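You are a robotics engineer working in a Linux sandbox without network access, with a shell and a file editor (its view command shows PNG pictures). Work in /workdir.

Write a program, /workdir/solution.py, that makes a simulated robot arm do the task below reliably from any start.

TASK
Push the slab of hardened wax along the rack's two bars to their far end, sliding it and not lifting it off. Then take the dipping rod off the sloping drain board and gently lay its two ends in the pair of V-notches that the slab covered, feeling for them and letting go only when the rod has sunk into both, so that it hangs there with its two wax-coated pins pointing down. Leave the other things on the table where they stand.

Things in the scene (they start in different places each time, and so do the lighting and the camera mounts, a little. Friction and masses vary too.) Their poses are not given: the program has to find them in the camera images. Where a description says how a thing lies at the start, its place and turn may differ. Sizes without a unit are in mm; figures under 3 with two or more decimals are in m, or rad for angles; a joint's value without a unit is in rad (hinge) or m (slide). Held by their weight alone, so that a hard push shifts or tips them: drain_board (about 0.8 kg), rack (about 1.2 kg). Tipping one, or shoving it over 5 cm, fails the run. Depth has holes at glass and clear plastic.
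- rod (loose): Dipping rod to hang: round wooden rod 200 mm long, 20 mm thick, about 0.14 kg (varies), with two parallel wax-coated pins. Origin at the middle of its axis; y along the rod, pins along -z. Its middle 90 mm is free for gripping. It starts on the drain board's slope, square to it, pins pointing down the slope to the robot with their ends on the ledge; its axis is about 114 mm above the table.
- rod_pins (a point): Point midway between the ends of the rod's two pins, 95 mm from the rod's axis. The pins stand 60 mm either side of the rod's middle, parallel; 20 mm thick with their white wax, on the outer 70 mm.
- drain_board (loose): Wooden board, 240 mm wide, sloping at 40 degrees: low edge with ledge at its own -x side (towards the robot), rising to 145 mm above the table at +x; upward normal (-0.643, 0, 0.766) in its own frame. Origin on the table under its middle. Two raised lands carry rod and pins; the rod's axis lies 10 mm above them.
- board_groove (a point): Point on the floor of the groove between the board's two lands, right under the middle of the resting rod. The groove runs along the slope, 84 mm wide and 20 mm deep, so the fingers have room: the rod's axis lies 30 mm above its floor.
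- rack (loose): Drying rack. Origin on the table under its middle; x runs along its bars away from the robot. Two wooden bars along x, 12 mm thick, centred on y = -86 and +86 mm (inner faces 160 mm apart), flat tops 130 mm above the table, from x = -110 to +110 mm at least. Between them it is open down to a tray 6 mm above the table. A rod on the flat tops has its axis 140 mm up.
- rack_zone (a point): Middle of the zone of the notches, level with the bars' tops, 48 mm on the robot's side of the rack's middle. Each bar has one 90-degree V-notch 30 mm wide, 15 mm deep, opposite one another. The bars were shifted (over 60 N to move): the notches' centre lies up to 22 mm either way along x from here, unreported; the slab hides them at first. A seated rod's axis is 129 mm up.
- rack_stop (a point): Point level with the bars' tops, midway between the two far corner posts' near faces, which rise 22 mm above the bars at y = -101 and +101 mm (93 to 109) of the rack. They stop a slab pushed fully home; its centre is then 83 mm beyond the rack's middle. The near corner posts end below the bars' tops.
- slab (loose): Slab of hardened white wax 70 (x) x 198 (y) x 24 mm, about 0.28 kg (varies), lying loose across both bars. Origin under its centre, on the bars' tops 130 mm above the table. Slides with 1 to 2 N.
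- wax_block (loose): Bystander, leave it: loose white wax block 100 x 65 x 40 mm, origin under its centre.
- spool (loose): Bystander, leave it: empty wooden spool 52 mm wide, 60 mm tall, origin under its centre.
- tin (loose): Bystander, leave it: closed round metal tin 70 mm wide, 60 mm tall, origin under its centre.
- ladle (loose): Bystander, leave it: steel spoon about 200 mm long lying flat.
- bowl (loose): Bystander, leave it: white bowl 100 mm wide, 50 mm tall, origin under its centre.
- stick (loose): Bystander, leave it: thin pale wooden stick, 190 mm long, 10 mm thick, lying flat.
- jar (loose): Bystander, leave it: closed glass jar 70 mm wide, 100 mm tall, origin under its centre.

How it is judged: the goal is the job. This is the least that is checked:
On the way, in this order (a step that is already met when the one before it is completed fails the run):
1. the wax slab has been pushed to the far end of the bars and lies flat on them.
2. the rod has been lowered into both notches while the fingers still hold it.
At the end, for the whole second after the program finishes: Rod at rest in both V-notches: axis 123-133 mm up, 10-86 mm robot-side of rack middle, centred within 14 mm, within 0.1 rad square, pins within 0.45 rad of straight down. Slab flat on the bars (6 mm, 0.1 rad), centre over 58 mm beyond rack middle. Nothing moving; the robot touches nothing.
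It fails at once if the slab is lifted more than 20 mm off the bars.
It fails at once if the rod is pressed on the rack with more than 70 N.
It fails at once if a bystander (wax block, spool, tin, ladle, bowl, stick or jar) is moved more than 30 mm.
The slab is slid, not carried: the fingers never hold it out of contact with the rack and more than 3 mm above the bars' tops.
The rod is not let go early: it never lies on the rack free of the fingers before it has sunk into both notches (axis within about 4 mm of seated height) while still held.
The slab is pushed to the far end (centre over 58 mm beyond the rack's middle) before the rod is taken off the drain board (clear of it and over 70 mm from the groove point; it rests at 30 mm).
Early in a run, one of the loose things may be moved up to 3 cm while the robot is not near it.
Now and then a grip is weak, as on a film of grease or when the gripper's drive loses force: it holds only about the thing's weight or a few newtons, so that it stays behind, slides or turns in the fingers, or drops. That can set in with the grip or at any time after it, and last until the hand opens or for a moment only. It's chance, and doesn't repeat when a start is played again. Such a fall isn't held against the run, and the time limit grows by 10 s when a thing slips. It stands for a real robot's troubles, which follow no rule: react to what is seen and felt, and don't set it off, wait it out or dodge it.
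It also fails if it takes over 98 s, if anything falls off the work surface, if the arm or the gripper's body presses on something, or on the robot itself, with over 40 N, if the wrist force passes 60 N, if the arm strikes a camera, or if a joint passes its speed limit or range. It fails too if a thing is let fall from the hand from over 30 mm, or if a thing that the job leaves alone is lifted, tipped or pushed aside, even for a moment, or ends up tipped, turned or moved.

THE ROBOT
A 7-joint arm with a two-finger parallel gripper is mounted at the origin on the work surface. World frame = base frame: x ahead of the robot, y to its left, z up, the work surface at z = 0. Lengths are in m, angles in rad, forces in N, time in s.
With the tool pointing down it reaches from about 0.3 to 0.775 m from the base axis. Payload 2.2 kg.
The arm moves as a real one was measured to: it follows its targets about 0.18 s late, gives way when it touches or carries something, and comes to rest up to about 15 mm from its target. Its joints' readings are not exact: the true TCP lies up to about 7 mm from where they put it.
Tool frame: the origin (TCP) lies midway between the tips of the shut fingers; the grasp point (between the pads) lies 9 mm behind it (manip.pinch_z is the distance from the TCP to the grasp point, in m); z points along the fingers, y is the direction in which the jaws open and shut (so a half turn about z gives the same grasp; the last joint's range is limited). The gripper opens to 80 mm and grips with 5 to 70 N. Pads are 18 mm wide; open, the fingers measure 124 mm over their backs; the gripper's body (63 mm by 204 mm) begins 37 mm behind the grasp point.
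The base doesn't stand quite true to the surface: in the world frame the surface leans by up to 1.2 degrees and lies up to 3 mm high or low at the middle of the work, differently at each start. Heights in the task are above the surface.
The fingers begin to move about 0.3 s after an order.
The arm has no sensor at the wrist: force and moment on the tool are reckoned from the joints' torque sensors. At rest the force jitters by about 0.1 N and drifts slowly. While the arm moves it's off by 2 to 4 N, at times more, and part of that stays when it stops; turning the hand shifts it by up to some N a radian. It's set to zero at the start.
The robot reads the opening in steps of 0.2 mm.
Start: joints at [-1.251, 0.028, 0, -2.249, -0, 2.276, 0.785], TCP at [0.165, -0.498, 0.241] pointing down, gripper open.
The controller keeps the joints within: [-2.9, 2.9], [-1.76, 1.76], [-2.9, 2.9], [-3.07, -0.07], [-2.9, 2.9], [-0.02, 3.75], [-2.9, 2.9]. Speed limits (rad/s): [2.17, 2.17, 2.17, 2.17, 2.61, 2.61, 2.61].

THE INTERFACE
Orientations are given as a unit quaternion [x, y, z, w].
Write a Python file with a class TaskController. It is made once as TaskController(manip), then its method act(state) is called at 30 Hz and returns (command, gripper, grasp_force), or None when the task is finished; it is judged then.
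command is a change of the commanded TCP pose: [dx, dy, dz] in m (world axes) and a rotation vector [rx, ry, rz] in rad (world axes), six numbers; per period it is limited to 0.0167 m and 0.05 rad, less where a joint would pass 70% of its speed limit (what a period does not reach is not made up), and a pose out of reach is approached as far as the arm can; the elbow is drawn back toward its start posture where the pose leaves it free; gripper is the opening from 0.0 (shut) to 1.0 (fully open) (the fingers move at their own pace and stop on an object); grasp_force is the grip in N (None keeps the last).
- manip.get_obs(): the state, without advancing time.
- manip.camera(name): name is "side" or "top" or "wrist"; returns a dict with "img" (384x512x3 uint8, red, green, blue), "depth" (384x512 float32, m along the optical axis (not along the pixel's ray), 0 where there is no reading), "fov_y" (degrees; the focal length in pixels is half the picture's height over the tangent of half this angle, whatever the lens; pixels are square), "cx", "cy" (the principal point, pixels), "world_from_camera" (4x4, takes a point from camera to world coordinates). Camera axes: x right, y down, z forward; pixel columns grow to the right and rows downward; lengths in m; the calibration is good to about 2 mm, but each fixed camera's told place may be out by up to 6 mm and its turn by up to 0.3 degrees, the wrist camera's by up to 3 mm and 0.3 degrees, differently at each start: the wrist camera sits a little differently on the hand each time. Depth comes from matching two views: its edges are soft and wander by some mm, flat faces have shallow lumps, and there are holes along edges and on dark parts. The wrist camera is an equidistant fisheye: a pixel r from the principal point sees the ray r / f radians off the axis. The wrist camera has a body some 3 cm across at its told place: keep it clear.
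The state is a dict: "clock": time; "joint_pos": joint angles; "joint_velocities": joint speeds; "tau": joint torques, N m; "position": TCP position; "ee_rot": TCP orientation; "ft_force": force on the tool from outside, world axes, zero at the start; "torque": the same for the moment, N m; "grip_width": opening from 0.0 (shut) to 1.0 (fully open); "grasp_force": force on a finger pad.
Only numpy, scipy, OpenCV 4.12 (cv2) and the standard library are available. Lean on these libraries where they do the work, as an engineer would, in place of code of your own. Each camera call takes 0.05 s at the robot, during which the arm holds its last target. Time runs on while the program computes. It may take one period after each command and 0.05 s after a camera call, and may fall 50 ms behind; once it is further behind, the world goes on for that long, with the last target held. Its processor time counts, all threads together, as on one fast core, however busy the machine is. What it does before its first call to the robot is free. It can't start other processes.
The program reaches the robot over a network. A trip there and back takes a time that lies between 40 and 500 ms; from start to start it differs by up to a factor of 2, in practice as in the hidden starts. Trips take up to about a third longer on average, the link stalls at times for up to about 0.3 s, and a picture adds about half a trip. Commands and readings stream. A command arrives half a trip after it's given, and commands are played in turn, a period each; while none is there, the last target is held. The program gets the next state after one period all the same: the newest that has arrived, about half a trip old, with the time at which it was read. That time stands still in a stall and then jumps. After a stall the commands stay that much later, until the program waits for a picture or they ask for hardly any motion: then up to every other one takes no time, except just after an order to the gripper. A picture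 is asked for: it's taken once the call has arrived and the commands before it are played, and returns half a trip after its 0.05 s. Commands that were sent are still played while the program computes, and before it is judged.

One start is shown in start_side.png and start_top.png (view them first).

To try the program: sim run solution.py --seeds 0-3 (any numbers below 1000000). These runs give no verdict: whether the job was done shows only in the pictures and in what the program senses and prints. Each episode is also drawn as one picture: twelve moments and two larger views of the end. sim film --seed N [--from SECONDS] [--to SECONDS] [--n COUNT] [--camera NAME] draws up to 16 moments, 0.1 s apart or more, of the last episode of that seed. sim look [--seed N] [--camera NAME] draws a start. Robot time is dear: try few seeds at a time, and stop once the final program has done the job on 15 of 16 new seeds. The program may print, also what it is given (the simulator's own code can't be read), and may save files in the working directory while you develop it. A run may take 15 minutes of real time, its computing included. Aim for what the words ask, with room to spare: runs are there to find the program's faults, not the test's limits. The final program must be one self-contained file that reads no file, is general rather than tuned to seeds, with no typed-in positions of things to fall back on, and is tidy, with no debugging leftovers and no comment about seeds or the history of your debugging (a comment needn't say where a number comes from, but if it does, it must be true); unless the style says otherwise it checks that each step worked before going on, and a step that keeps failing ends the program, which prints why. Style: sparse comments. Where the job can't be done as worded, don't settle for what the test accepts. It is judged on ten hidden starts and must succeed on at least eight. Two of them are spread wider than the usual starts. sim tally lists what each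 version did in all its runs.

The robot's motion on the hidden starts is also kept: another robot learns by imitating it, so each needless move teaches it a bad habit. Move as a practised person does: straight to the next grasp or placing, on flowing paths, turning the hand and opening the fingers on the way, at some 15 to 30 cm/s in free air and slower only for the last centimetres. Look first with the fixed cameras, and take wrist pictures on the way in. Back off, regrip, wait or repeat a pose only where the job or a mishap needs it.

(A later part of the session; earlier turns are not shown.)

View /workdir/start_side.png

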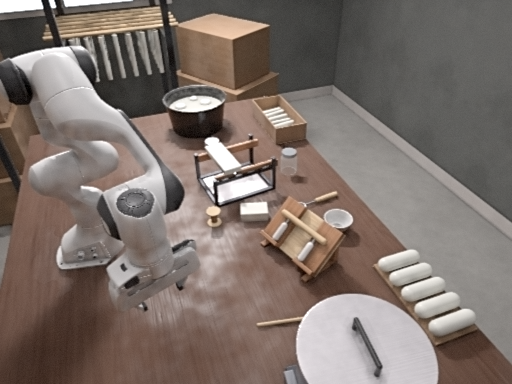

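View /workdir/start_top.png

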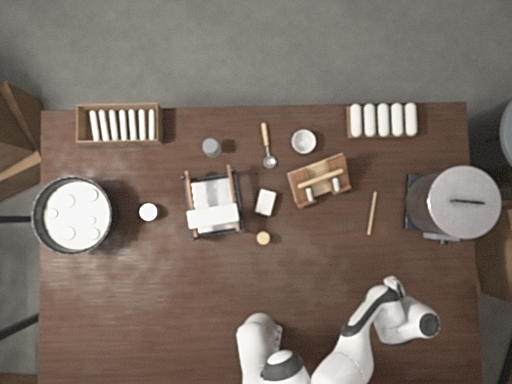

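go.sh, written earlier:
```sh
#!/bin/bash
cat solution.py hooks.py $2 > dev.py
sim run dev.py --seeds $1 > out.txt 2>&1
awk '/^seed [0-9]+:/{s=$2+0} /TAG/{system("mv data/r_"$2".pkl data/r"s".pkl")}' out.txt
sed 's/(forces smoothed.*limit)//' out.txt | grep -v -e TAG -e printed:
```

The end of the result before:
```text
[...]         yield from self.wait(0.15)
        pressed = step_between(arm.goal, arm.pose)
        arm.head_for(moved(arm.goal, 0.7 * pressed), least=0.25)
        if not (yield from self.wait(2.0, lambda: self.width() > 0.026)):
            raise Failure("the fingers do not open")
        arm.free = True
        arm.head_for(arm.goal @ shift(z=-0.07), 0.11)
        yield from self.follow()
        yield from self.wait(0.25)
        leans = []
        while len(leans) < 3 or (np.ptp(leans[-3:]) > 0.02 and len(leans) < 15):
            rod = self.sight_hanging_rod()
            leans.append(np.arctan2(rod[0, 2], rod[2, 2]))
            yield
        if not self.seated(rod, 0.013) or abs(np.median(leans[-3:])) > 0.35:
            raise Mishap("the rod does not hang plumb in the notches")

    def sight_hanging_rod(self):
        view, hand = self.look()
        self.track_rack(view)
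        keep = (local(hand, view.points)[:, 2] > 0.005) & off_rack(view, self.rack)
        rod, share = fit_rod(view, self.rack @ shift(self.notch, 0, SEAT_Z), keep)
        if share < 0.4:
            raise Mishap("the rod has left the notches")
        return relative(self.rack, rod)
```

```bash
cd /workdir && cat solution.py | sed -n 1,620p
```

```bash
cd /workdir && cat solution.py | sed -n 620,1200p
```

```bash
cd /workdir && cat go.sh hooks.py; sim tally | tail -40
```

```text
"""Push the wax slab to the rack's far end, then hang the dipping rod in the uncovered notches.

Poses are 4x4 matrices; units are m, rad, N and s. The job is a generator, one command a period.
"""
from collections import deque
from dataclasses import dataclass
from itertools import product
from typing import NamedTuple

import cv2
import numpy as np
from scipy.ndimage import map_coordinates
from scipy.sparse.csgraph import connected_components
from scipy.spatial import cKDTree
from scipy.spatial.transform import Rotation

cv2.setNumThreads(1)

DT = 1 / 30
MAX_OPENING = 0.08
PAD_FRONT, PAD_TOP, FLANGE_TO_TIPS = 0.0083, -0.0178, 0.1122

BAR_Y, BAR_TOP, POST_X, POST_Y = 0.086, 0.130, 0.126, 0.101
ZONE_X, NOTCH_DEPTH, SEAT_Z = -0.048, 0.015, 0.129
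SLAB_HALF, SLAB_TOP, SLAB_HOME = 0.035, 0.154, 0.083
ROD_R, ROD_HALF, PIN_Y, PIN_LENGTH = 0.010, 0.100, 0.060, 0.095
SLOPE, REST_Z = np.radians(40), 0.114

PUSH_Z, TRAVEL_Z, CARRY_Z, ENTRY_Z, HOVER = 0.138, 0.225, 0.265, 0.245, 0.08
MIN_TILT, MAX_TILT, END_LOAD = -0.15, 0.62, 3.2
GRASP_TILT, GRASP_DEPTH, GRASP_OPENING, GRIP_FORCE = np.radians(-15), 0.007, 0.031, 45.0
ATTEMPTS = 5
LEVER = np.array([1, 1, 1, 0.15, 0.15, 0.15])  # weighs turns against shifts


class Failure(Exception):
    """The job cannot go on."""


class Mishap(Exception):
    """A step went wrong and may be tried again."""


# Geometry

def shift(x=0.0, y=0.0, z=0.0):
    pose = np.eye(4)
    pose[:3, 3] = x, y, z
    return pose


def turn(axis, angle):
    pose = np.eye(4)
    pose[:3, :3] = Rotation.from_euler(axis, angle).as_matrix()
    return pose


def moved(pose, step):
    """The pose after a step of translation and rotation vector in world axes."""
    out = pose.copy()
    out[:3, 3] += step[:3]
    out[:3, :3] = Rotation.from_rotvec(step[3:]).as_matrix() @ pose[:3, :3]
    return out


def step_between(a, b):
    rotation = Rotation.from_matrix(b[:3, :3] @ a[:3, :3].T).as_rotvec()
    return np.concatenate([b[:3, 3] - a[:3, 3], rotation])


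def local(pose, points):
    return (points - pose[:3, 3]) @ pose[:3, :3]


def world(pose, points):
    return points @ pose[:3, :3].T + pose[:3, 3]


def relative(frame, pose):
    return np.linalg.solve(frame, pose)


def heading(pose):
    return np.arctan2(-pose[0, 1], pose[1, 1])


def grid(*axes):
    return np.stack(np.meshgrid(*axes, indexing="ij"), -1).reshape(-1, len(axes))


HAND_DOWN = turn("x", np.pi)
ROD_ON_BOARD = shift(z=REST_Z) @ turn("y", np.pi / 2 - SLOPE)


def across(tilt):
    """The hand astride a rod along y, its fingers tilted from straight down towards +x."""
    return turn("y", -tilt) @ turn("z", np.pi / 2) @ HAND_DOWN


# Shapes, as rows of surface point and normal

SPACING = 0.002


def box(xs, ys, zs, spacing=SPACING):
    spans = [sorted(s) for s in (xs, ys, zs)]
    ticks = [np.linspace(a, b, int((b - a) / spacing) + 2) for a, b in spans]
    faces = []
    for axis, side in ((0, 0), (0, 1), (1, 0), (1, 1), (2, 1)):
        points = grid(*[[spans[i][side]] if i == axis else ticks[i] for i in range(3)])
        faces.append(np.c_[points, np.tile(np.eye(3)[axis] * (2 * side - 1), (len(points), 1))])
    return np.vstack(faces)


def capsule(half):
    """A round-ended stick along y, as thick as the rod."""
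    y, angle = grid(np.arange(-half, half + 1e-4, 0.001), np.linspace(0, 2 * np.pi, 32, False)).T
    cap = np.sign(y) * np.clip((abs(y) - half) / ROD_R + 1, 0, 1)
    normals = np.c_[np.cos(angle), 0 * y, np.sin(angle)] * np.sqrt(1 - cap**2)[:, None]
    points = ROD_R * normals
    points[:, 1], normals[:, 1] = y, cap
    return np.c_[points, normals]


def placed(pose, shape):
    return np.c_[world(pose, shape[:, :3]), shape[:, 3:] @ pose[:3, :3].T]


def mirrored(*shapes):
    half = np.vstack(shapes)
    return np.vstack([half, half * [1, -1, 1, 1, -1, 1]])


PINS = mirrored(placed(shift(0, PIN_Y, 0.035 - PIN_LENGTH) @ turn("x", np.pi / 2), capsule(0.035)))
SHAFT = capsule(ROD_HALF)
ROD = np.vstack([SHAFT, PINS])
# The board's frame here is on the table under the resting rod's axis.
BOARD = placed(shift(z=REST_Z) @ turn("y", -SLOPE), mirrored(
    box((-0.095, 0.055), (0.042, 0.120), (-0.030, -0.010)),
    box((-0.103, -0.095), (0.042, 0.120), (-0.030, 0.003)),
    box((-0.103, 0.055), (0.0, 0.120), (-0.038, -0.030))))
POSTS = mirrored(box((0.118, 0.134), (0.093, 0.109), (0.119, 0.152)),
                 box((-0.118, -0.134), (0.093, 0.109), (0.119, 0.1275)))
FRAME = np.vstack([POSTS, mirrored(
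    box((0.118, 0.134), (0.093, 0.109), (0.012, 0.119), 0.003),
    box((-0.118, -0.134), (0.093, 0.109), (0.012, 0.119), 0.003),
    box((-0.118, 0.118), (0.093, 0.109), (0.0115, 0.012), 0.003),
    box((-0.118, -0.134), (0.0, 0.093), (0.0115, 0.012), 0.003),
    box((-0.108, 0.108), (0.0, 0.088), (0.005, 0.006), 0.004))])
# Until the notches are found, the bars are drawn as far as they may reach either way.
RACK = np.vstack([FRAME, mirrored(box((-0.158, 0.158), (0.080, 0.092), (0.104, BAR_TOP)))])
SLAB = box((-SLAB_HALF, SLAB_HALF), (-0.099, 0.099), (0, SLAB_TOP - BAR_TOP), 0.003)


def notch_dip(x, notch):
    return np.maximum(NOTCH_DEPTH - abs(x - notch), 0)


def cleared_rack(notch, slab):
    """The rack with its notches and the pushed slab where they were found."""
    bar = box(notch - ZONE_X + np.array([-0.134, 0.134]), (0.080, 0.092), (0.104, BAR_TOP))
    dip = notch_dip(bar[:, 0], notch)
    bar[:, 2] = np.minimum(bar[:, 2], BAR_TOP - dip)
    sloping = (dip > 0) & (bar[:, 5] > 0)
    bar[sloping, 3] = np.sign(notch - bar[sloping, 0])
    bar[sloping, 3:] /= np.sqrt(2)
    return np.vstack([FRAME, mirrored(bar), placed(slab, SLAB)])


def rack_relief():
    """Samples (x, y, height) of the rack from above, centred on the slab over the notches."""
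    ys = np.linspace(-0.06, 0.06, 9)
    return np.vstack([
        grid(ZONE_X + np.linspace(-0.028, 0.028, 4), np.linspace(-0.09, 0.09, 11), [SLAB_TOP]),
        grid(np.r_[-0.1, np.linspace(0, 0.11, 12)], [-0.089, -0.083, 0.083, 0.089], [BAR_TOP]),
        grid([-0.11, -0.095, 0.0, 0.015, 0.06, 0.1], ys, [0.006]),
        grid(np.linspace(-0.1, 0.1, 9), [-0.118, 0.118], [0.0])]) - [ZONE_X, 0, 0]


def board_relief():
    x, y = grid(np.linspace(-0.06, 0.04, 11), np.linspace(-0.11, 0.11, 19)).T
    height = REST_Z + x * np.tan(SLOPE) - np.where(abs(y) < 0.042, 0.03, 0.01) / np.cos(SLOPE)
    height[(abs(abs(y) - PIN_Y) < 0.008) & (x < -0.02)] += 0.025
    height[(abs(x) < 0.008) & (abs(y) < ROD_HALF)] = REST_Z + ROD_R
    return np.vstack([np.c_[x, y, height], grid([0.08], np.linspace(-0.11, 0.11, 12), [0.0]),
                      grid(np.linspace(-0.04, 0.04, 6), [-0.13, 0.13], [0.0])])


# Perception

class View:
    """A camera's picture as world points, without the smeared ones along depth edges."""

    def __init__(self, shot, fisheye=False, offset=np.zeros(3), stride=1):
        depth = shot["depth"]
        self.nearest = cv2.erode(np.where(depth > 0, depth, 9), None)
        spread = cv2.dilate(depth, None) - self.nearest
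        sound = (depth > 0) & (spread < 0.04 * depth)
        rows, cols = np.array(np.nonzero(sound[::stride, ::stride])) * stride
        focal = depth.shape[0] / 2 / np.tan(np.radians(shot["fov_y"]) / 2)
        u, v = (cols - shot["cx"]) / focal, (rows - shot["cy"]) / focal
        self.focal, self.centre = focal, np.array([shot["cx"], shot["cy"]])
        z = scale = depth[rows, cols]
        if fisheye:
            angle = np.hypot(u, v) + 1e-9
            scale = z * np.tan(angle) / angle
        self.camera = shot["world_from_camera"] @ shift(*offset)
        self.points = world(self.camera, np.c_[u * scale, v * scale, z])
        hue, saturation, value = cv2.cvtColor(shot["img"], cv2.COLOR_RGB2HSV)[rows, cols].T
        self.wooden = (saturation > 35) & (hue < 30)
        self.waxen = (saturation < 50) & (value > 50)

    def within(self, frame, xs, ys, zs):
        """The points inside a box, in the box's frame."""
        return crop(local(frame, self.points), xs, ys, zs)

    def sees_through(self, points):
        """Which of the points a wrist picture shows to be empty space."""
        x, y, z = local(self.camera, points).T
        radius = np.hypot(x, y) + 1e-9
        pixels = self.centre + self.focal * np.c_[x, y] * (np.arctan2(radius, z) / radius)[:, None]
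        depth = map_coordinates(self.nearest, pixels.T[::-1], order=0)
        return (depth > z + 0.01) & (depth < 9)


def crop(points, *spans):
    for axis, (low, high) in enumerate(spans):
        points = points[(points[:, axis] > low) & (points[:, axis] < high)]
    return points


def thinned(points, count):
    return points[np.linspace(0, len(points) - 1, min(count, len(points))).astype(int)]


def near_to(shape, pose, points, reach):
    tree = cKDTree(shape[:, :3], balanced_tree=False, compact_nodes=False)
    return np.isfinite(tree.query(local(pose, points), distance_upper_bound=reach)[0])


def find_table(view):
    points = thinned(crop(view.points, (0.0, 0.85), (-0.7, 0.7), (-0.04, 0.04)), 5000)
    design = np.c_[points[:, :2], np.ones(len(points))]
    keep = np.ones(len(points), bool)
    for limit in (0.02, 0.01, 0.006, 0.006):
        plane = np.linalg.lstsq(design[keep], points[keep, 2], rcond=None)[0]
        keep = abs(design @ plane - points[:, 2]) < limit
    return shift(z=plane[2]) @ turn("y", -plane[0]) @ turn("x", plane[1])


def wrist_offset(view, hand, opening):
    """The wrist camera's mounting error in its own axes, from where it sees the open pads."""
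    points = view.within(hand, (-0.02, 0.02), (-0.06, 0.06), (-0.03, 0.0))
    errors = []
    for side in (-1, 1):
        finger = points * [1, side, 1] - [0, opening / 2, 0]
        top = crop(finger, (-0.004, 0.004), (0.003, 0.006), (PAD_TOP - 0.006, PAD_TOP + 0.006))
        front = crop(finger, (0.003, 0.015), (0.003, 0.01), (PAD_TOP + 0.004, PAD_TOP + 0.009))
        if min(len(top), len(front)) < 10:
            return np.zeros(3)
        z = np.median(top[:, 2])
        rim = crop(finger, (-0.006, 0.006), (-0.01, 0.02), (z - 0.001, z + 0.001))
        errors.append([np.median(front[:, 0]) - PAD_FRONT, side * np.percentile(rim[:, 1], 3),
                       z - PAD_TOP])
    error = np.clip(np.mean(errors, 0), -0.003, 0.003)
    return -relative(view.camera, hand)[:3, :3] @ error


class HeightMap:
    CELL, REACH = 0.005, 1.2

    def __init__(self, view, frame):
        self.frame = frame
        self.points = view.within(frame, (-0.9, 0.9), (-0.9, 0.9), (-0.03, 0.18))
        self.heights = np.full([int(2 * self.REACH / self.CELL)] * 2, -1, np.float32)
        np.maximum.at(self.heights.ravel(), self.index(self.points[:, :2] + self.REACH),
                      self.points[:, 2].astype(np.float32))

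    def index(self, xy):
        return np.rint(xy / self.CELL).astype(np.int32) @ np.int32([len(self.heights), 1])

    def spots(self, low, high):
        """Places within the arm's reach that have a height in the range."""
        xy = crop(self.points, (0.15, 0.85), (-0.62, 0.62), (low, high))[:, :2]
        return np.unique(np.rint(xy / 0.01), axis=0) * 0.01

    def clearing(self, near):
        """A roomy, bare place on the table, not needlessly far from a point."""
        radius, bearing = grid(np.arange(0.4, 0.65, 0.02), np.arange(-1.3, 1.3, 0.04)).T
        places = radius[:, None] * np.c_[np.cos(bearing), np.sin(bearing)]
        room = cKDTree(self.points[self.points[:, 2] > 0.016, :2]).query(places)[0]
        merit = np.minimum(room, 0.2) - 0.02 * np.linalg.norm(places - near[:2], axis=1)
        return places[merit.argmax()]

    def match(self, relief, spots, yaws):
        """The relief's best pose and its misfit, from 0 to 1."""
        best = None, np.inf
        centres = self.index(spots + self.REACH)[:, None]
        for yaw in yaws if len(spots) else ():
            spin = turn("z", yaw)
            seen = self.heights.take(centres + self.index(world(spin, relief)[:, :2]))
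            gaps = np.minimum(abs(seen - relief[:, 2].astype(np.float32)) / 0.025, 1)
            misfits = np.where(seen > -1, gaps, 0.5).mean(1)
            if misfits.min() < best[1]:
                best = self.frame @ shift(*spots[misfits.argmin()]) @ spin, misfits.min()
        return best


def match_nearby(view, relief, guess):
    """The relief's pose within a few centimetres of a guess, on the table as this view has it."""
    table = find_table(view)
    level = relative(table, guess)
    level = table @ shift(*level[:2, 3]) @ turn("z", heading(level))
    steps = np.arange(-0.055, 0.056, 0.005)
    return HeightMap(view, level).match(relief, grid(steps, steps), np.arange(-0.28, 0.3, 0.04))[0]


def facing(shape, pose, view):
    eye = local(pose, view.camera[:3, 3])
    shape = shape[np.einsum("ij,ij->i", eye - shape[:, :3], shape[:, 3:]) > 0]
    return shape, cKDTree(shape[:, :3], balanced_tree=False, compact_nodes=False)


def aligning_step(seen, mates, reach):
    gap, normals = seen - mates[:, :3], mates[:, 3:]
    past_edge = np.linalg.norm(np.cross(gap, normals), axis=1) > 1.5 * SPACING
    normals[past_edge] = gap[past_edge] / np.linalg.norm(gap[past_edge], axis=1, keepdims=True)
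    residual = np.einsum("ij,ij->i", gap, normals)
    jacobian = np.c_[normals, np.cross(seen, normals)]
    weighted = jacobian.T * (1 - (residual / reach)**2)**2
    return np.linalg.solve(weighted @ jacobian + np.diag(LEVER**2), weighted @ residual)


def register(shape, pose, view, points=None, reaches=(0.012, 0.006, 0.003)):
    """Refine a shape's pose by iterated closest points.

    Also gives the share of the shape that is seen there, or zero if the picture refutes the pose.
    """
    shape, tree = facing(shape, pose, view)
    points = local(pose, view.points if points is None else points)
    points = thinned(crop(points, *zip(tree.mins - reaches[0], tree.maxes + reaches[0])), 4000)
    near = np.isfinite(tree.query(points, distance_upper_bound=reaches[0])[0])
    points = world(pose, thinned(points[near], 1500))
    for reach in reaches:
        for _ in range(6):
            seen = local(pose, points)
            distance, index = tree.query(seen, distance_upper_bound=reach)
            near = np.isfinite(distance)
            if near.sum() < 20:
                return pose, 0.0
            seen = seen[near]
            step = aligning_step(seen, shape[index[near]], reach)
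            pose = pose @ moved(np.eye(4), step)
            if np.linalg.norm(step * LEVER) < 0.1 * reach:
                break
    samples = thinned(shape, 500)[:, :3]
    covered = near_to(seen, np.eye(4), samples, 0.008)
    refuted = view.sees_through(world(pose, samples)).sum()
    return pose, covered.mean() if refuted < 0.6 * covered.sum() else 0.0


def slide_to_fit(shape, pose, view, points, axis, reach):
    """Move a shape along one of its axes to where most points lie on it."""
    _, tree = facing(shape, pose, view)
    way = np.eye(3)[axis]
    margin = 0.003 + reach * way
    points = thinned(crop(points, *zip(tree.mins - margin, tree.maxes + margin)), 300)
    if len(points) < 10:
        return pose
    slides = np.arange(-reach, reach, 0.0015)[:, None] * way
    gaps = tree.query(points - slides[:, None], distance_upper_bound=0.004)[0]
    misfits = np.minimum(gaps, 0.004).mean(1) + 0.001 * abs(slides[:, axis])
    return pose @ shift(*slides[misfits.argmin()])


def find_rack(view, guess):
    """The rack's pose, with the slab over its notches or pushed away."""
    zone = match_nearby(view, rack_relief(), guess @ shift(ZONE_X))
    for start in (zone @ shift(-ZONE_X), guess):
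        rack, _ = register(RACK, start, view, reaches=(0.012, 0.006))
        points = view.within(rack, (-0.2, 0.2), (-0.11, 0.11), (0.122, 0.133))
        rack = slide_to_fit(POSTS, rack, view, points[abs(points[:, 1]) > 0.097], 0, 0.06)
        rack, share = register(RACK, rack, view, reaches=(0.005, 0.003))
        if share > 0.12:
            return rack
    raise Mishap("the rack is not seen")


def find_slab(view, rack):
    """The slab's pose in the rack's frame, or None if it is not seen lying flat on the bars."""
    top = view.within(rack, (-0.16, 0.13), (-0.075, 0.075), (SLAB_TOP - 0.005, SLAB_TOP + 0.005))
    edge = []
    for y in np.arange(-0.07, 0.071, 0.01):
        strip = top[abs(top[:, 1] - y) < 0.005, 0]
        if len(strip) > 20:
            edge.append((y, np.percentile(strip, 1)))
    if len(edge) < 6:
        return None
    lean, near = np.polyfit(*np.transpose(edge), 1)
    return shift(near - 0.001, 0, BAR_TOP) @ turn("z", -np.arctan(lean)) @ shift(SLAB_HALF)


def slab_is_home(slab):
    return slab[0, 3] > SLAB_HOME - 0.014 and abs(heading(slab)) < 0.07


def find_notch(view, rack):
    """The notches' x in the rack's frame, or None if neither is seen."""
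    points = view.within(rack, (-0.1, 0.005), (-0.1, 0.1), (0.11, 0.135))
    points = thinned(points[abs(abs(points[:, 1]) - BAR_Y) < 0.0035], 1500)
    centres = ZONE_X + np.arange(-0.03, 0.03, 0.0005)
    dips = notch_dip(points[:, 0], centres[:, None])
    sunk = BAR_TOP - points[:, 2]
    votes = (np.minimum(abs(sunk), 0.004) - np.minimum(abs(sunk - dips), 0.004)).sum(1) / 0.004
    return centres[votes.argmax()] if votes.max() > 8 else None


def find_rod_on_board(view, board):
    """The rod's pose if it rests in its place on the board, else None."""
    rest = board @ ROD_ON_BOARD
    proud = view.within(rest, (-0.02, 0.004), (-0.15, 0.15), (-0.088, 0.04))
    rod = slide_to_fit(ROD, rest, view, proud, 1, 0.035)
    rod, share = register(ROD, rod, view, world(rest, proud), (0.008, 0.005, 0.003))
    return rod if share > 0.8 else None


def fit_rod(view, guess, keep):
    """The rod's pose near a guess, from the chosen points, and the share of its shaft seen."""
    wood, wax = view.points[keep & view.wooden], view.points[keep & view.waxen]
    rod, share = register(SHAFT, guess, view, wood, (0.02, 0.008, 0.003))
    near = crop(local(rod, wax), (-0.1, 0.1), (-0.1, 0.1))
    radius = np.hypot(near[:, 0], near[:, 2])
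    x, y, z = thinned(near[(radius > 0.025) & (radius < PIN_LENGTH)], 200).T

    # The waxen points vote on how the pins are turned about the shaft and slid along it.
    turns, slides = grid(np.arange(-np.pi, np.pi, 0.06), np.arange(-0.03, 0.031, 0.003)).T
    sin, cos = np.sin(turns)[:, None], np.cos(turns)[:, None]
    short = np.minimum(-x * sin - z * cos - 0.035, 0)
    spans = np.sqrt(short**2 + (x * cos - z * sin)**2 + (abs(y - slides[:, None]) - PIN_Y)**2)
    gaps = abs(spans - ROD_R)
    votes = np.where(gaps < 0.012, np.maximum(1 - gaps / 0.004, -0.5), 0).sum(1)
    empty = sum(view.sees_through(world(rod, np.c_[-out * sin, slides + pin, -out * cos]))
                for out, pin in grid([0.04, 0.06, 0.08], [-PIN_Y, PIN_Y]))
    votes[empty > 1] = 0
    best = votes.argmax()
    if votes[best] < 12:
        # Pins that cannot be seen are behind the shaft.
        eye = local(rod, view.camera[:3, 3])
        return rod @ turn("y", np.arctan2(eye[0], eye[2])), share
    rod = rod @ shift(y=slides[best]) @ turn("y", turns[best])
    points = np.vstack([thinned(wood[near_to(SHAFT, rod, wood, 0.005)], 800), wax])
    return register(ROD, rod, view, points, (0.005, 0.003))[0], share


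def off_rack(view, rack):
    """Which points belong to neither the rack nor the slab at its far end."""
    x, y, z = local(rack, view.points).T
    sides = (abs(y) > 0.077) & (z < BAR_TOP + 0.003)
    slab = (x > 0.025) & (z > BAR_TOP - 0.01) & (z < SLAB_TOP + 0.006)
    return (z > 0.018) & ~sides & ~slab


def find_rod_in_hand(view, hand, held, rack):
    """The rod's pose in the hand, allowing for its having slid or turned since `held`."""
    x, y, z = local(hand, view.points).T
    keep = (x > 0.014) & (z > -0.045) & (view.waxen | (abs(y) < 0.009))
    rod, share = fit_rod(view, hand @ held, keep & off_rack(view, rack))
    if share < 0.1:
        raise Mishap("the rod is not seen in the hand")
    return relative(hand, rod)


def find_fallen_rod(view, hand, fixtures):
    """The pose of the rod wherever it lies, or None: the wooden thing that fits it best."""
    points = local(find_table(view), view.points)
    keep = (points[:, 2] > 0.011) & (points[:, 2] < 0.22) & (local(hand, view.points)[:, 2] > 0.005)
    keep &= np.hypot(points[:, 0], points[:, 1]) < 0.9
    keep[keep] = ~near_to(fixtures, np.eye(4), view.points[keep], 0.005)
    wood = view.points[keep & view.wooden]
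    wood = wood[np.unique(np.rint(wood / 0.004), axis=0, return_index=True)[1]]
    tree = cKDTree(wood)
    count, labels = connected_components(tree.sparse_distance_matrix(tree, 0.009), directed=False)
    best, best_share = None, 0.6
    for lump in (wood[labels == label] for label in range(count)):
        if len(lump) < 60:
            continue
        axis, centre = cv2.fitLine(lump, cv2.DIST_L1, 0, 1e-4, 1e-3).reshape(2, 3).astype(float)
        ends = np.percentile((lump - centre) @ axis, [1, 99])
        if not 0.12 < ends[1] - ends[0] < 0.26:
            continue
        guess = shift(*(centre + ends.mean() * axis - [0, 0, 0.8 * ROD_R]))
        guess[:3, :3] = Rotation.align_vectors([axis], [[0, 1, 0]])[0].as_matrix()
        rod, share = fit_rod(view, guess, keep)
        share *= near_to(SHAFT, rod, lump, 0.002).mean()**0.5
        if share > best_share:
            best, best_share = rod, share
    return best


# Grasps

def wrist_angle(pose):
    """About where the last joint stands with the hand pointing down in this pose."""
    angle = np.pi / 4 + np.arctan2(pose[1, 3], pose[0, 3]) - np.arctan2(pose[1, 0], pose[0, 0])
    return (angle + np.pi) % (2 * np.pi) - np.pi


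def clearance(hand, obstacles):
    """How much further the half-open hand could advance along its fingers."""
    x, y, z = local(hand, obstacles).T
    front = np.select(
        [(abs(x) < 0.013) & (abs(y) < GRASP_OPENING / 2 + 0.015),
         (abs(x) < 0.015) & (abs(y) < GRASP_OPENING / 2 + 0.03),
         (abs(x) < 0.037) & (abs(y) < 0.107),
         (x > 0) & (x < 0.098) & (abs(y - 0.01) < 0.023),
         np.hypot(x, y) < 0.06, np.hypot(x, y) < 0.15],
        [0, -0.018, -0.046, -0.072, -0.11, -0.15], -1)
    return (z - front).min()


class Grasp(NamedTuple):
    rod: np.ndarray
    hand: np.ndarray
    can_hang: bool = True


def grasp_on_board(rod, board):
    """Lean the fingers towards the pins as far as the groove allows, to spare the wrist later."""
    aside = relative(board, rod)[1, 3]
    return Grasp(rod, rod @ shift(y=np.clip(aside, -0.003, 0.003) - aside)
                 @ across(np.pi / 2 - SLOPE + GRASP_TILT) @ shift(0, -0.001, GRASP_DEPTH))


def grip_choices():
    """Hand poses in the rod's frame, each with a cost and whether the rod can be hung from it."""
    for angle, aside in grid(np.arange(-1.7, 2.4, 0.1), [0, -0.025, 0.025]):
        cost = abs(angle - 0.3) + 20 * abs(aside) + 3 * (angle < -0.6)
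        yield shift(y=aside) @ across(angle), cost, True
    for angle, side in grid([-np.pi / 2, np.pi / 2], [-1, 1]):
        yield shift(y=side * 0.084) @ across(angle), 8, False
        for out, quarter in grid([0.05, 0.075], [-np.pi / 2, np.pi / 2]):
            yield shift(0, side * PIN_Y, -out) @ across(angle) @ turn("z", quarter), 7 + out, False


def grasp_among(rod, obstacles):
    """The best free grasp of a fallen rod: from above, near its middle, close to the pins' line."""
    best, best_cost = None, np.inf
    for turned, (grip, cost, can_hang) in product((rod, rod @ turn("z", np.pi)), grip_choices()):
        hand = turned @ grip @ shift(z=GRASP_DEPTH)
        if hand[2, 2] > -0.75 or abs(wrist_angle(hand)) > 2.6:
            continue
        cost += 2 * np.hypot(*hand[:2, 2]) + 0.2 * abs(wrist_angle(hand) + np.pi / 4)
        if cost < best_cost:
            room = clearance(hand, obstacles)
            cost += 200 * max(0.001 - room, 0)
            if room > -0.005 and cost < best_cost:
                best, best_cost = Grasp(turned, hand @ shift(z=min(room, 0)), can_hang), cost
    if best is None:
        raise Failure("the rod has fallen where the hand cannot get at it")
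    return best


# The arm

LINKS = ((0, 0.333, 0), (0, 0, -1), (0, 0.316, 1), (0.0825, 0, 1), (-0.0825, 0.384, -1),
         (0, 0, 1), (0.088, 0, 1))
FLANGE_TO_TCP = shift(z=0.107 + FLANGE_TO_TIPS) @ turn("z", -np.pi / 4)
JOINT_MIN = np.array([-2.9, -1.76, -2.9, -3.07, -2.9, -0.02, -2.9])
JOINT_MAX = np.array([2.9, 1.76, 2.9, -0.07, 2.9, 3.75, 2.9])
JOINT_SPEED = np.array([2.17] * 4 + [2.61] * 3)
POSTURE_PULL = np.array([0, 0.035, 0.022, 0, 0.004, 0.018, 0])
EXTRA_LAG = np.array([0, 0.055, 0, 0.06, 0, 0.05, 0.02])
CREEP = np.array([0, 0.085, 0, 0.075, 0, 0.08, 0])
JOINT_SLACK = np.array([0.002, 0.004, 0.002, 0.005, 0.012, 0.010, 0.017])


def kinematics(joints):
    pose, frames = np.eye(4), []
    for (a, d, twist), c, s in zip(LINKS, np.cos(joints), np.sin(joints)):
        flat = 1 - abs(twist)
        pose = pose @ np.array([[c, -s, 0, a], [s * flat, c * flat, -twist, -d * twist],
                                [s * twist, c * twist, flat, d * flat], [0, 0, 0, 1]])
        frames.append(pose)
    pose, frames = pose @ FLANGE_TO_TCP, np.array(frames)
    axes = frames[:, :3, 2]
    return pose, np.hstack([np.cross(axes, pose[:3, 3] - frames[:, :3, 3]), axes]).T


def predict_joints(joints, target, posture, periods=1):
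    """A step of the robot's own inverse kinematics, approximately."""
    pose, jacobian = kinematics(joints)
    u, s, vt = np.linalg.svd(jacobian)
    change = vt[:6].T @ (s / (s**2 + 2e-4) * (u.T @ step_between(pose, target)))
    change += periods * vt[6] * (vt[6] @ (POSTURE_PULL * (posture - joints)))
    return np.clip(joints + change, JOINT_MIN, JOINT_MAX)


@dataclass
class Stroke:
    step: np.ndarray
    bow: np.ndarray
    drift: np.ndarray
    duration: float
    time: float = 0.0

    def done(self, ahead=0.0):
        u = min((self.time + ahead) / self.duration, 1.0)
        share = u * u * (3 - 2 * u)
        return share * self.step + 4 * share * (1 - share) * self.bow


class Arm:
    """Follows a sum of overlapping smooth strokes, making up for the joints' lag and friction."""

    MAX_TRIM = np.array([0.02] * 3 + [0.1] * 3)

    def __init__(self, state):
        self.clock = None
        self.sense(state)
        self.posture = np.array(state["joint_pos"])
```

```text
        self.posture = np.array(state["joint_pos"])
        self.start_afresh(state)

    def start_afresh(self, state):
        """Take the resting arm's own pose for its target."""
        self.origin = self.goal = self.target = self.sent = self.pose
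        self.joints = np.array(state["joint_pos"])
        self.strokes = []
        self.trail = deque([self.pose] * 11, 11)
        self.slack, self.recent = np.zeros((2, 7))
        self.trim, self.error, self.lead = np.zeros((3, 6))
        self.astray = 0.0
        self.free = True

    def sense(self, state):
        self.fresh, self.clock = state["clock"] != self.clock, state["clock"]
        self.pose = shift(*state["position"])
        self.pose[:3, :3] = Rotation.from_quat(state["ee_rot"]).as_matrix()

    def head_for(self, goal, speed=0.2, least=0.45, bow=(0, 0, 0), drift=(0, 0)):
        """Add a stroke; `drift` is how far the arm tends to stray outwards and up during it."""
        step = step_between(self.goal, goal)
        # The last joint cannot pass its limit, so a wide turn may have to go the long way round.
        before, after = (np.arctan2(p[1, 3], p[0, 3]) - wrist_angle(p) for p in (self.goal, goal))
        if abs(after - before - step[5]) > np.pi and abs(step[5]) > 0.5:
            step[3:] *= 1 - 2 * np.pi / np.linalg.norm(step[3:])
        duration = max(least, np.linalg.norm(step[:3]) / speed, np.linalg.norm(step[3:]) / 0.9)
        stray = np.r_[drift[0] * goal[:2, 3] / np.linalg.norm(goal[:2, 3]), drift[1], 0, 0, 0]
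        self.strokes.append(Stroke(step, np.r_[bow, 0, 0, 0], stray, duration))
        self.goal = goal

    def hold(self, pose):
        self.origin = self.goal = pose
        self.strokes = []

    def time_left(self):
        return max((s.duration - s.time for s in self.strokes), default=0.0)

    def planned(self, ahead):
        pose = self.origin
        for stroke in self.strokes:
            pose = moved(pose, stroke.done(ahead))
        return pose

    def lag(self, periods=1):
        for _ in range(periods):
            last = self.trail[-1]
            self.trail.append(moved(last, 0.28 * step_between(last, self.target)))

    def advance(self):
        """Move the target on by a period, or by less where the joints could not keep up."""
        ahead = self.planned(DT)
        step = step_between(self.target, ahead)
        rates = abs(predict_joints(self.joints, ahead, self.posture) - self.joints) / DT
        haste = max(1.0, (rates / JOINT_SPEED).max() / 0.45, np.linalg.norm(step[:3]) / 0.013,
                    np.linalg.norm(step[3:]) / 0.046)
        for stroke in self.strokes:
            spent = min(DT / min(haste, 5), stroke.duration - stroke.time)
            stroke.time += spent
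            self.trim = self.trim - stroke.drift * spent / stroke.duration
        self.target = self.planned(0.0)
        while self.strokes and self.strokes[0].time > self.strokes[0].duration - 1e-6:
            self.origin = moved(self.origin, self.strokes.pop(0).step)

    def anticipate(self):
        change = predict_joints(self.joints, self.target, self.posture) - self.joints
        self.joints = self.joints + change
        if self.free:
            self.slack = np.clip(self.slack + 1.5 * change, -JOINT_SLACK, JOINT_SLACK)
        self.recent += change - self.recent * DT
        lead = self.slack + EXTRA_LAG * change / DT + CREEP * self.recent
        self.lead += 0.7 * (kinematics(self.joints)[1] @ lead - self.lead)

    def retrim(self):
        """Integrate the error across the path; the error along it may be mere delay."""
        self.lag()
        errors = np.array([step_between(self.pose, past) for past in self.trail])[:-3] * LEVER
        error = errors[np.linalg.norm(errors, axis=1).argmin()]
        velocity = (errors[-1] - errors[0]) / (len(errors) * DT)
        error = error - velocity * (velocity @ error) / (velocity @ velocity + 0.02**2)
        self.error = error / LEVER
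        self.astray = self.astray + DT if np.linalg.norm(error) > 0.03 else 0.0
        if self.free and self.fresh:
            gain = 0.06 / (1 + velocity @ velocity / 0.1**2)
            self.trim = np.clip(self.trim + gain * np.clip(error, -0.006, 0.006) / LEVER,
                                -self.MAX_TRIM, self.MAX_TRIM)

    def command(self):
        self.advance()
        self.anticipate()
        self.retrim()
        step = step_between(self.sent, moved(self.target, self.trim + self.lead))
        step /= max(1.0, np.linalg.norm(step[:3]) / 0.0165, np.linalg.norm(step[3:]) / 0.0495)
        self.sent = moved(self.sent, step)
        return step

    def at_ease_along(self, poses, dexterity):
        """Whether a path through the poses keeps clear of joint limits and singularities."""
        joints, start = self.joints, self.target
        for end in poses:
            step = step_between(start, end)
            for share in np.linspace(0, 1, 11)[1:]:
                joints = predict_joints(joints, moved(start, share * step), self.posture, 4)
                margin = np.minimum(joints - JOINT_MIN, JOINT_MAX - joints).min()
                if margin < 0.15 or np.linalg.svd(kinematics(joints)[1])[1][-1] < dexterity:
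                    return False
            start = end
        return True


# The job

BUMPED, ASTRAY = "the hand ran into something", "the arm does not follow its path"


class TaskController:
    def __init__(self, manip):
        self.manip = manip
        self.state = manip.get_obs()
        self.arm = Arm(self.state)
        self.wrenches = deque(maxlen=20)
        self.opening = MAX_OPENING
        self.rack = self.board = self.notch = self.held = self.tilt = None
        self.mount = self.mount_error = self.overview = self.grasp = None
        self.rack_shape = RACK
        self.guarded = False
        self.job = self.run()

    def act(self, state):
        self.state = state
        self.arm.sense(state)
        self.wrenches.append(np.r_[state["ft_force"], state["torque"]])
        try:
            if self.guarded and (trouble := self.trouble()):
                self.job.throw(Mishap(trouble))
            else:
                next(self.job)
        except StopIteration:
            return None
        except Failure as failure:
            print(f"Giving up: {failure}.")
            return None
        return self.arm.command(), self.opening / MAX_OPENING, GRIP_FORCE

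    def run(self):
        self.survey()
        yield from self.persist(self.push_slab)
        yield from self.persist(self.move_rod)
        print("Done: the slab is at the far end and the rod hangs in both notches.")

    def persist(self, step):
        for attempt in range(ATTEMPTS):
            try:
                self.guarded = True
                return (yield from step(attempt > 0))
            except Mishap as mishap:
                reason = str(mishap)
            print(f"At {self.state['clock']:.1f} s: {reason}.")
            self.guarded = False
            if self.width() < ROD_R:
                self.held, self.opening = None, GRASP_OPENING
            self.arm.hold(self.arm.pose if reason == BUMPED else self.arm.target)
            if reason in (BUMPED, ASTRAY):
                yield from self.wait(0.8)
            if reason == ASTRAY:
                self.arm.start_afresh(self.state)
            self.arm.free = True
        raise Failure(f"after {ATTEMPTS} tries, {reason}")

    # Sensing and waiting

    def width(self):
        return self.state["grip_width"] * MAX_OPENING

    def wrench(self, periods=4):
        return np.mean(list(self.wrenches)[-periods:], 0)

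    def trouble(self):
        if self.held is not None and self.width() < ROD_R:
            return "the rod slipped out of the fingers"
        if np.linalg.norm((self.wrench(2) - self.wrenches[0])[:3]) > 22:
            return BUMPED
        if self.arm.astray > 0.8:
            return ASTRAY
        return None

    def look(self, stride=2):
        """A wrist picture and the hand's pose when it was taken."""
        shot = self.manip.camera("wrist")
        self.arm.lag(5)
        return View(shot, True, self.mount_error, stride), shot["world_from_camera"] @ self.mount

    def track_rack(self, view):
        rack, share = register(self.rack_shape, self.rack, view)
        self.rack = rack if share > 0.1 else find_rack(view, self.rack)

    def wait(self, seconds, until=lambda: False):
        for _ in range(round(seconds / DT)):
            if until():
                return True
            yield
        return False

    def follow(self, left=0.0):
        """Run the planned strokes until only `left` seconds of them remain."""
        while self.arm.time_left() > left:
            yield

    def offset(self):
        """Where the hand is from its goal, in the goal's axes."""
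        return local(self.arm.goal, self.arm.pose[:3, 3])

    def height(self, pose):
        return local(self.rack, pose[:3, 3])[2]

    def rise_to(self, height):
        climb = height - self.height(self.arm.goal)
        if climb > 0.02:
            self.arm.head_for(shift(z=climb) @ self.arm.goal, 0.16)
            yield from self.follow(0.42)

    def survey(self):
        top = View(self.manip.camera("top"))
        self.overview = heights = HeightMap(top, find_table(top))
        yaws = np.arange(-1.0, 1.01, 0.08)
        zone, rack_misfit = heights.match(rack_relief(), heights.spots(0.145, 0.165), yaws)
        self.board, board_misfit = heights.match(board_relief(), heights.spots(0.11, 0.135), yaws)
        if max(rack_misfit, board_misfit) > 0.55:
            raise Failure("the rack and the drain board are not both in sight")
        self.rack = zone @ shift(-ZONE_X)
        wrist = View(self.manip.camera("wrist"), True)
        self.mount = relative(wrist.camera, self.arm.pose)
        self.mount_error = wrist_offset(wrist, self.arm.pose, self.width())

    # The slab

    def behind_slab(self, centre, gap, height):
        return self.rack @ shift(centre - SLAB_HALF - PAD_FRONT - gap, 0, height) @ HAND_DOWN

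    def push_slab(self, again):
        arm = self.arm
        if again:
            arm.head_for(arm.pose @ shift(-0.015, 0, -0.01))
            yield from self.follow(0.2)
            yield from self.rise_to(TRAVEL_Z)
        above = self.behind_slab(0.02 if again else ZONE_X, 0.015, TRAVEL_Z)
        middle = (arm.goal[:3, 3] + above[:3, 3]) / 2 * [1, 1, 0]
        arm.head_for(above, 0.22, bow=middle * max(0.37 / np.linalg.norm(middle) - 1, 0))
        yield from self.follow(0.12)
        view, _ = self.look()
        self.rack = find_rack(view, self.rack)
        slab = find_slab(view, self.rack)
        if slab is None or abs(heading(slab)) > 0.35:
            raise Mishap("the slab is not seen lying on the rack's bars")

        if not slab_is_home(slab):
            centre, gap = slab[0, 3], 0.015 + 0.06 * abs(heading(slab))
            arm.head_for(self.behind_slab(centre, gap, TRAVEL_Z), 0.1, 0.25)
            yield from self.follow(0.3)
            arm.head_for(self.behind_slab(centre, gap, PUSH_Z), 0.13)
            yield from self.follow(0.2)
            arm.head_for(self.behind_slab(SLAB_HOME, 0.003, PUSH_Z), 0.09)
            yield from self.follow()
            yield from self.wait(0.6, lambda: self.offset()[0] > -0.006)

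        arm.head_for(self.behind_slab(SLAB_HOME, 0.07, TRAVEL_Z), 0.17)
        yield from self.follow(0.1)
        arm.head_for(self.above_board(), least=0.8, bow=(0, 0, 0.015))
        yield from self.wait(0.27)
        view, _ = self.look(stride=1)
        self.track_rack(view)
        slab, self.notch = find_slab(view, self.rack), find_notch(view, self.rack)
        if slab is None or not slab_is_home(slab):
            raise Mishap("the slab does not lie flat at the far end")
        if self.notch is None:
            raise Mishap("the notches are not seen")
        self.rack_shape = cleared_rack(self.notch, slab)

    # The rod

    def move_rod(self, again):
        if self.held is None:
            self.grasp = yield from self.seek_rod(again)
            yield from self.take_rod(self.grasp.rod, self.grasp.hand)
        if not self.grasp.can_hang:
            yield from self.lay_rod_clear()
            raise Mishap("the fallen rod was hemmed in and had to be laid clear")
        yield from self.carry_rod()
        yield from self.seat_rod()
        yield from self.release_rod()

    def fixtures(self):
        return np.vstack([placed(self.board, BOARD), placed(self.rack, self.rack_shape)])

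    def above_board(self):
        return self.board @ shift(z=REST_Z) @ across(GRASP_TILT) @ shift(z=-HOVER)

    def lookouts(self, again):
        """Poses to look for the rod from, the likeliest first."""
        here = self.arm.pose
        places = [here, self.board @ shift(-0.1), self.rack @ shift(-0.05), self.board @ shift(0.1)]
        high = [shift(*place[:2, 3], 0.3) @ across(0.0) for place in places]
        by_board = np.linalg.norm(local(self.board, here[:3, 3])[:2]) < 0.04
        return [self.above_board()] + high[1:] if by_board or not again else high

    def spot_rod(self, again, seen):
        """Look for the rod and choose a grasp; `seen` gathers the points of what is around it."""
        view, hand = self.look()
        guess = self.board if again else match_nearby(view, board_relief(), self.board)
        board, share = register(BOARD, guess, view)
        if share > 0.25:
            self.board = board
            rod = find_rod_on_board(view, board)
            if rod is not None:
                return grasp_on_board(rod, board)
        rack, share = register(self.rack_shape, self.rack, view)
        if share > 0.2:
            self.rack = rack
        fixtures = self.fixtures()
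        rod = find_fallen_rod(view, hand, fixtures)
        if rod is None:
            return None
        around = view.points[local(hand, view.points)[:, 2] > 0.01]
        seen.append(around[~near_to(ROD, rod, around, 0.006)])
        far = [p[np.linalg.norm(p - rod[:3, 3], axis=1) > 0.07] for p in seen[:-1]]
        obstacles = np.vstack([seen[-1], *far, fixtures[::3, :3]])
        obstacles = obstacles[np.linalg.norm(obstacles - rod[:3, 3], axis=1) < 0.22]
        return grasp_among(rod, thinned(obstacles, 15000))

    def seek_rod(self, again):
        arm = self.arm
        self.opening = GRASP_OPENING
        lookouts, seen = self.lookouts(again), []
        yield from self.rise_to(0.19)
        for lookout in lookouts:
            if not np.allclose(arm.goal, lookout):
                arm.head_for(lookout, least=0.8)
            yield from self.follow(0.0 if again else 0.1)
            found = self.spot_rod(again, seen)
            if found is None:
                continue
            hover = found.hand @ shift(z=-HOVER)
            if np.linalg.norm(step_between(arm.goal, hover) * LEVER) > 0.07:
                climb = max(TRAVEL_Z - self.height(hover), 0)
                arm.head_for(hover @ shift(z=-climb))
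                yield from self.follow(0.3)
                arm.head_for(hover)
                yield from self.follow()
                found = self.spot_rod(True, seen)
            if found is not None:
                return found
            yield from self.rise_to(TRAVEL_Z)
        raise Failure("the rod is nowhere to be seen")

    def take_rod(self, rod, grasp):
        arm = self.arm
        arm.head_for(grasp @ shift(z=local(grasp, arm.goal[:3, 3])[2]), 0.1, 0.25)
        yield from self.follow(0.28)
        arm.head_for(grasp @ shift(z=-0.022), 0.12, drift=(0.005, -0.004))
        yield from self.follow(0.15)
        yield from self.wait(1.5, lambda: abs(arm.error[:3] @ grasp[:3, 1]) < 0.004)
        arm.head_for(grasp, 0.04)
        yield from self.follow()
        yield from self.wait(1.2, lambda: self.state["grasp_force"] > 1
                             or (abs(self.offset()) < [0.007, 0.0035, 0.005]).all())
        self.opening = 0.0
        yield from self.wait(1.0, lambda: self.width() < GRASP_OPENING - 0.002)
        arm.free = False
        yield from self.wait(0.6, lambda: self.state["grasp_force"] > GRIP_FORCE / 2)
        if abs(self.width() - 2 * ROD_R) > 0.005 or self.state["grasp_force"] < GRIP_FORCE / 2:
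            self.opening = GRASP_OPENING
            yield from self.wait(1.5, lambda: self.width() > GRASP_OPENING - 0.004)
            raise Mishap("the fingers have no firm hold of the rod")
        held = relative(arm.pose, rod)
        self.held = shift(y=-held[1, 3]) @ held

    def lay_rod_clear(self):
        """Lay the rod flat on bare table, pins towards the robot if the wrist allows."""
        arm = self.arm
        x, y = self.overview.clearing(arm.pose[:3, 3])
        flat = shift(0.03, 0, ROD_R + 0.002) @ turn("y", np.pi / 2) @ turn(
            "z", np.pi * (self.pin_angle() < 0)) @ np.linalg.inv(self.held)
        spot = shift(x, y) @ turn("z", np.arctan2(y, x))
        wrist = wrist_angle(spot @ flat)
        laid = spot @ turn("z", wrist - np.clip(wrist, -2.4, 2.4)) @ flat
        arm.free = True
        yield from self.rise_to(TRAVEL_Z)
        arm.head_for(shift(z=TRAVEL_Z) @ laid)
        yield from self.follow(0.1)
        laid = find_table(self.look()[0]) @ laid
        arm.head_for(shift(z=0.025) @ laid, 0.16)
        yield from self.follow(0.1)
        arm.head_for(laid, 0.03, drift=(0, -0.004))
        yield from self.follow()
        yield from self.wait(1.0, lambda: self.offset()[2] > -0.004)
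        self.held, self.opening = None, 0.045
        yield from self.wait(2.0, lambda: self.width() > 0.035)

    def pin_angle(self):
        """The hand's tilt at which the held rod's pins would be plumb."""
        return np.arctan2(self.held[2, 0], -self.held[2, 2])

    def over_notch(self, height, tilt):
        rod = self.rack @ shift(self.notch, 0, height) @ turn("y", self.pin_angle() - tilt)
        return rod @ np.linalg.inv(self.held)

    def placing_tilt(self):
        """Bring the pins as near plumb as the wrist does with ease; their weight does the rest."""
        tilt = np.clip(self.pin_angle(), MIN_TILT, MAX_TILT)
        while tilt > 0.18:
            path = [self.arm.goal, self.over_notch(ENTRY_Z, tilt), self.over_notch(SEAT_Z, tilt)]
            if self.arm.at_ease_along(path, 0.075 if tilt > 0.32 else 0.04):
                break
            tilt -= 0.08
            yield
        return tilt

    def sight_rod_and_rack(self):
        """Measure both afresh and give the rod's pose in the rack's frame."""
        view, hand = self.look()
        self.track_rack(view)
        self.notch = find_notch(view, self.rack) or self.notch
        self.held = find_rod_in_hand(view, hand, self.held, self.rack)
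        self.tilt = np.clip(self.pin_angle(), MIN_TILT, self.tilt)
        return relative(self.rack, hand @ self.held)

    def carry_rod(self):
        arm = self.arm
        arm.free = True
        arm.head_for(shift(z=CARRY_Z - self.height(arm.goal)) @ arm.goal, 0.16)
        self.tilt = yield from self.placing_tilt()
        yield from self.follow(0.42)
        arm.head_for(self.over_notch(ENTRY_Z, self.tilt), bow=(0, 0, 0.012))
        yield from self.follow(0.1)
        self.sight_rod_and_rack()
        arm.head_for(self.over_notch(ENTRY_Z, self.tilt), 0.1, 0.25)
        yield from self.follow(0.25)
        arm.head_for(self.over_notch(0.152, self.tilt), 0.11, drift=(-0.005, 0))
        yield from self.follow(0.05)
        self.sight_rod_and_rack()

    def end_loads(self, rest):
        """The force of each bar on the rod, as rows of (along the bar, up)."""
        force, torque = (self.wrench() - rest).reshape(2, 3)
        torque = torque - np.cross(FLANGE_TO_TIPS * self.arm.pose[:3, 2], force)
        force, torque = force @ self.rack[:3, :3], torque @ self.rack[:3, :3]
        couple = np.array([-torque[2], torque[0]]) / BAR_Y
        return (force[[0, 2]] + [couple, -couple]) / 2

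    def feel_for_notches(self):
        """Lower each end until its notch bears it, giving way to the notch's sloping sides."""
        arm = self.arm
        start, rest = arm.goal, self.wrench(8)
        ends, heights, borne = np.zeros((2, 2)), deque([1.0], 6), 0
        for _ in self.wait(3.5):
            if arm.fresh:
                height = self.height(arm.pose @ self.held)
                heights.append(height)
                loads = self.end_loads(rest)
                sinking = heights[0] - height > 0.0004 and loads[:, 1].sum() < 4
                arm.free &= height > (SEAT_Z + 0.005 if sinking else BAR_TOP + ROD_R + 0.002)
                if arm.free:
                    rest, loads = self.wrench(8), 0 * loads
                borne = borne + 1 if loads[:, 1].min() > 1 and loads[:, 1].sum() > 3.5 else 0
                # Loaded short of the bottom, it gets a moment to slide down the notches' sides.
                if borne >= (3 if height < SEAT_Z + 0.0015 else 20):
                    break
                press = height - self.height(arm.goal @ self.held)
                if height < SEAT_Z - 0.004 or press > (0.025 if arm.free else 0.014):
                    break
                ends += np.clip((loads - [0, END_LOAD]) * [0.002, 0.004], -0.013, 0.013) * DT
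                (x, z), (twist, roll) = ends.mean(0), (ends[0] - ends[1]) / (2 * BAR_Y)
                step = np.array([[x, 0, z], [roll, 0, -twist]]) @ self.rack[:3, :3].T
                arm.hold(moved(start, step.ravel()))
            yield
        arm.free = False

    def seat_rod(self):
        arm = self.arm
        for attempt, probe in enumerate((-0.001, -0.001, 0.012, -0.012)):
            along = shift(*probe * self.rack[:3, 0])
            if attempt:
                arm.head_for(shift(z=0.147 - self.height(arm.goal @ self.held)) @ arm.goal, 0.05)
                yield from self.follow(0.1)
                arm.head_for(along @ self.over_notch(0.147, self.tilt), 0.05)
                yield from self.follow(0.1)
            arm.free = True
            arm.head_for(along @ self.over_notch(0.135, self.tilt), 0.035)
            yield from self.follow(0.05)
            yield from self.feel_for_notches()
            rod = self.sight_rod_and_rack()
            if self.seated(rod):
                self.notch = rod[0, 3]
                return
        raise Mishap("the rod does not sink into both notches")

    @staticmethod
    def seated(rod, aside=0.009):
        ends = world(rod, np.array([[0, BAR_Y, 0], [0, -BAR_Y, 0]]))
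        return abs(rod[1, 3]) < aside and (abs(ends[:, 2] - SEAT_Z) < 0.003).all()

    def release_rod(self):
        arm = self.arm
        self.held, self.opening = None, 0.06
        yield from self.wait(0.15)
        pressed = step_between(arm.goal, arm.pose)
        arm.head_for(moved(arm.goal, 0.7 * pressed), least=0.25)
        if not (yield from self.wait(2.0, lambda: self.width() > 0.026)):
            raise Failure("the fingers do not open")
        arm.free = True
        arm.head_for(arm.goal @ shift(z=-0.07), 0.11)
        yield from self.follow()
        yield from self.wait(0.25)
        leans = []
        while len(leans) < 3 or (np.ptp(leans[-3:]) > 0.02 and len(leans) < 15):
            rod = self.sight_hanging_rod()
            leans.append(np.arctan2(rod[0, 2], rod[2, 2]))
            yield
        if not self.seated(rod, 0.013) or abs(np.median(leans[-3:])) > 0.35:
            raise Mishap("the rod does not hang plumb in the notches")

    def sight_hanging_rod(self):
        view, hand = self.look()
        self.track_rack(view)
        keep = (local(hand, view.points)[:, 2] > 0.005) & off_rack(view, self.rack)
        rod, share = fit_rod(view, self.rack @ shift(self.notch, 0, SEAT_Z), keep)
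        if share < 0.4:
            raise Mishap("the rod has left the notches")
        return relative(self.rack, rod)
```

```text
#!/bin/bash
cat solution.py hooks.py $2 > dev.py
sim run dev.py --seeds $1 > out.txt 2>&1
awk '/^seed [0-9]+:/{s=$2+0} /TAG/{system("mv data/r_"$2".pkl data/r"s".pkl")}' out.txt
sed 's/(forces smoothed.*limit)//' out.txt | grep -v -e TAG -e printed:

import pickle as _pk, time as _tm
np.set_printoptions(precision=3,suppress=True,linewidth=170)
def _p(T): return 'None' if T is None else '%s %s'%((T[:3,3]*1e3).round(1),Rotation.from_matrix(T[:3,:3]).as_euler('ZXY').round(3))
_C=[None]
def _wrap(name,fmt):
    f=globals()[name]
    def g(*a,**k):
        t=_tm.process_time();r=f(*a,**k);print('%5.2f %s (%dms)'%(_C[0].state['clock'],name,1e3*(_tm.process_time()-t)),fmt(r,a));return r
    globals()[name]=g
_wrap('find_rack',lambda r,a:_p(r))
_wrap('find_slab',lambda r,a:_p(r))
_wrap('find_notch',lambda r,a:'%s rack %s'%(r and round(r*1e3,1),_p(a[1])))
_wrap('find_rod_on_board',lambda r,a:_p(None if r is None else relative(a[1],r))+' board '+_p(a[1]))
_wrap('find_rod_in_hand',lambda r,a:'hand in rod '+_p(np.linalg.inv(r)@np.linalg.inv(across(0)))+' rod in rack '+_p(relative(_C[0].rack,a[1]@r)))
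_wrap('find_fallen_rod',lambda r,a:_p(r))
_wrap('grasp_among',lambda r,a:_p(r[1]))
class _M:
    def __init__(s,m): s.m=m;s.pics=[];s.pinch_z=m.pinch_z
    def get_obs(s): return s.m.get_obs()
    def camera(s,n):
        c=s.m.camera(n);t=_C[0];s.pics.append((n,c,t.state,{k:getattr(t,k,None) for k in('rack','board','held','notch','mount','mount_error','table','slab')}));return c
_T=TaskController
class TaskController(_T):
    def __init__(s,m):
        _C[0]=s;s.log=[];super().__init__(_M(m))
    def survey(s):
        r=super().survey();print('top: rack',_p(s.rack),'board',_p(s.board));return r
    def seated(s,rod,*a):
        r=super().seated(rod,*a);print('%5.2f seated'%s.state['clock'],r,_p(rod),'loads',s._l.ravel().round(1));return r
    def sight_hanging_rod(s):
        r=super().sight_hanging_rod();print('%5.2f hang'%s.state['clock'],_p(r));return r
    def end_loads(s,rest):
        s._l=super().end_loads(rest);return s._l
    def placing_tilt(s):
        r=yield from super().placing_tilt();print('      tilt %.2f'%r);return r
    def act(s,st):
        try: r=super().act(st)
        except Exception:
            import traceback;print(traceback.format_exc());r=None
        s.log.append((st,s.arm.target,s.arm.trim,s.arm.error,s.arm.joints,s.opening,s.rack,s.arm.sent))
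        if r is None:
            tag='%08x'%int(abs(s.manip.pics[0][1]['world_from_camera'][0,3])*1e7);print('TAG',tag)
            _pk.dump((s.log,s.manip.pics),open('data/r_%s.pkl'%tag,'wb'))
        return r
version 1, cap.py: 12 runs, on seeds 0-11; peak wrist force 0 N, highest fall 0 mm, largest shift of a thing to be left alone 0 mm
version 2, ex.py: 2 runs, on seeds 0-1; peak wrist force 1 N, highest fall 0 mm, largest shift of a thing to be left alone 0 mm
version 3, dev.py: 2 runs, on seeds 0-1; peak wrist force 10 N, highest fall 0 mm, largest shift of a thing to be left alone 2 mm
version 4, dev.py: 4 runs, on seeds 0-3; peak wrist force 15 N, highest fall 1 mm, largest shift of a thing to be left alone 1 mm
version 5, dev.py: 6 runs, on seeds 1-6; peak wrist force 9 N, highest fall 0 mm, largest shift of a thing to be left alone 3 mm
version 6, dev.py: 6 runs, on seeds 6-11; peak wrist force 35 N, highest fall 22 mm, largest shift of a thing to be left alone 2 mm
version 7, dev.py: 6 runs, on seeds 6-11; peak wrist force 2 N, highest fall 0 mm, largest shift of a thing to be left alone 0 mm
version 8, dev.py: 5 runs, on seeds 6-7,9-11; peak wrist force 9 N, highest fall 0 mm, largest shift of a thing to be left alone 1 mm
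version 9, dev.py: 4 runs, on seeds 0-2,9; peak wrist force 11 N, highest fall 165 mm, largest shift of a thing to be left alone 4 mm
version 10, dev.py: 5 runs, on seeds 3-4,6,9-10; peak wrist force 7 N, highest fall 135 mm, largest shift of a thing to be left alone 14 mm
version 11, dev.py: 2 runs, on seeds 3-4; peak wrist force 14 N, highest fall 135 mm, largest shift of a thing to be left alone 15 mm
The program as it stands hasn't run.
```

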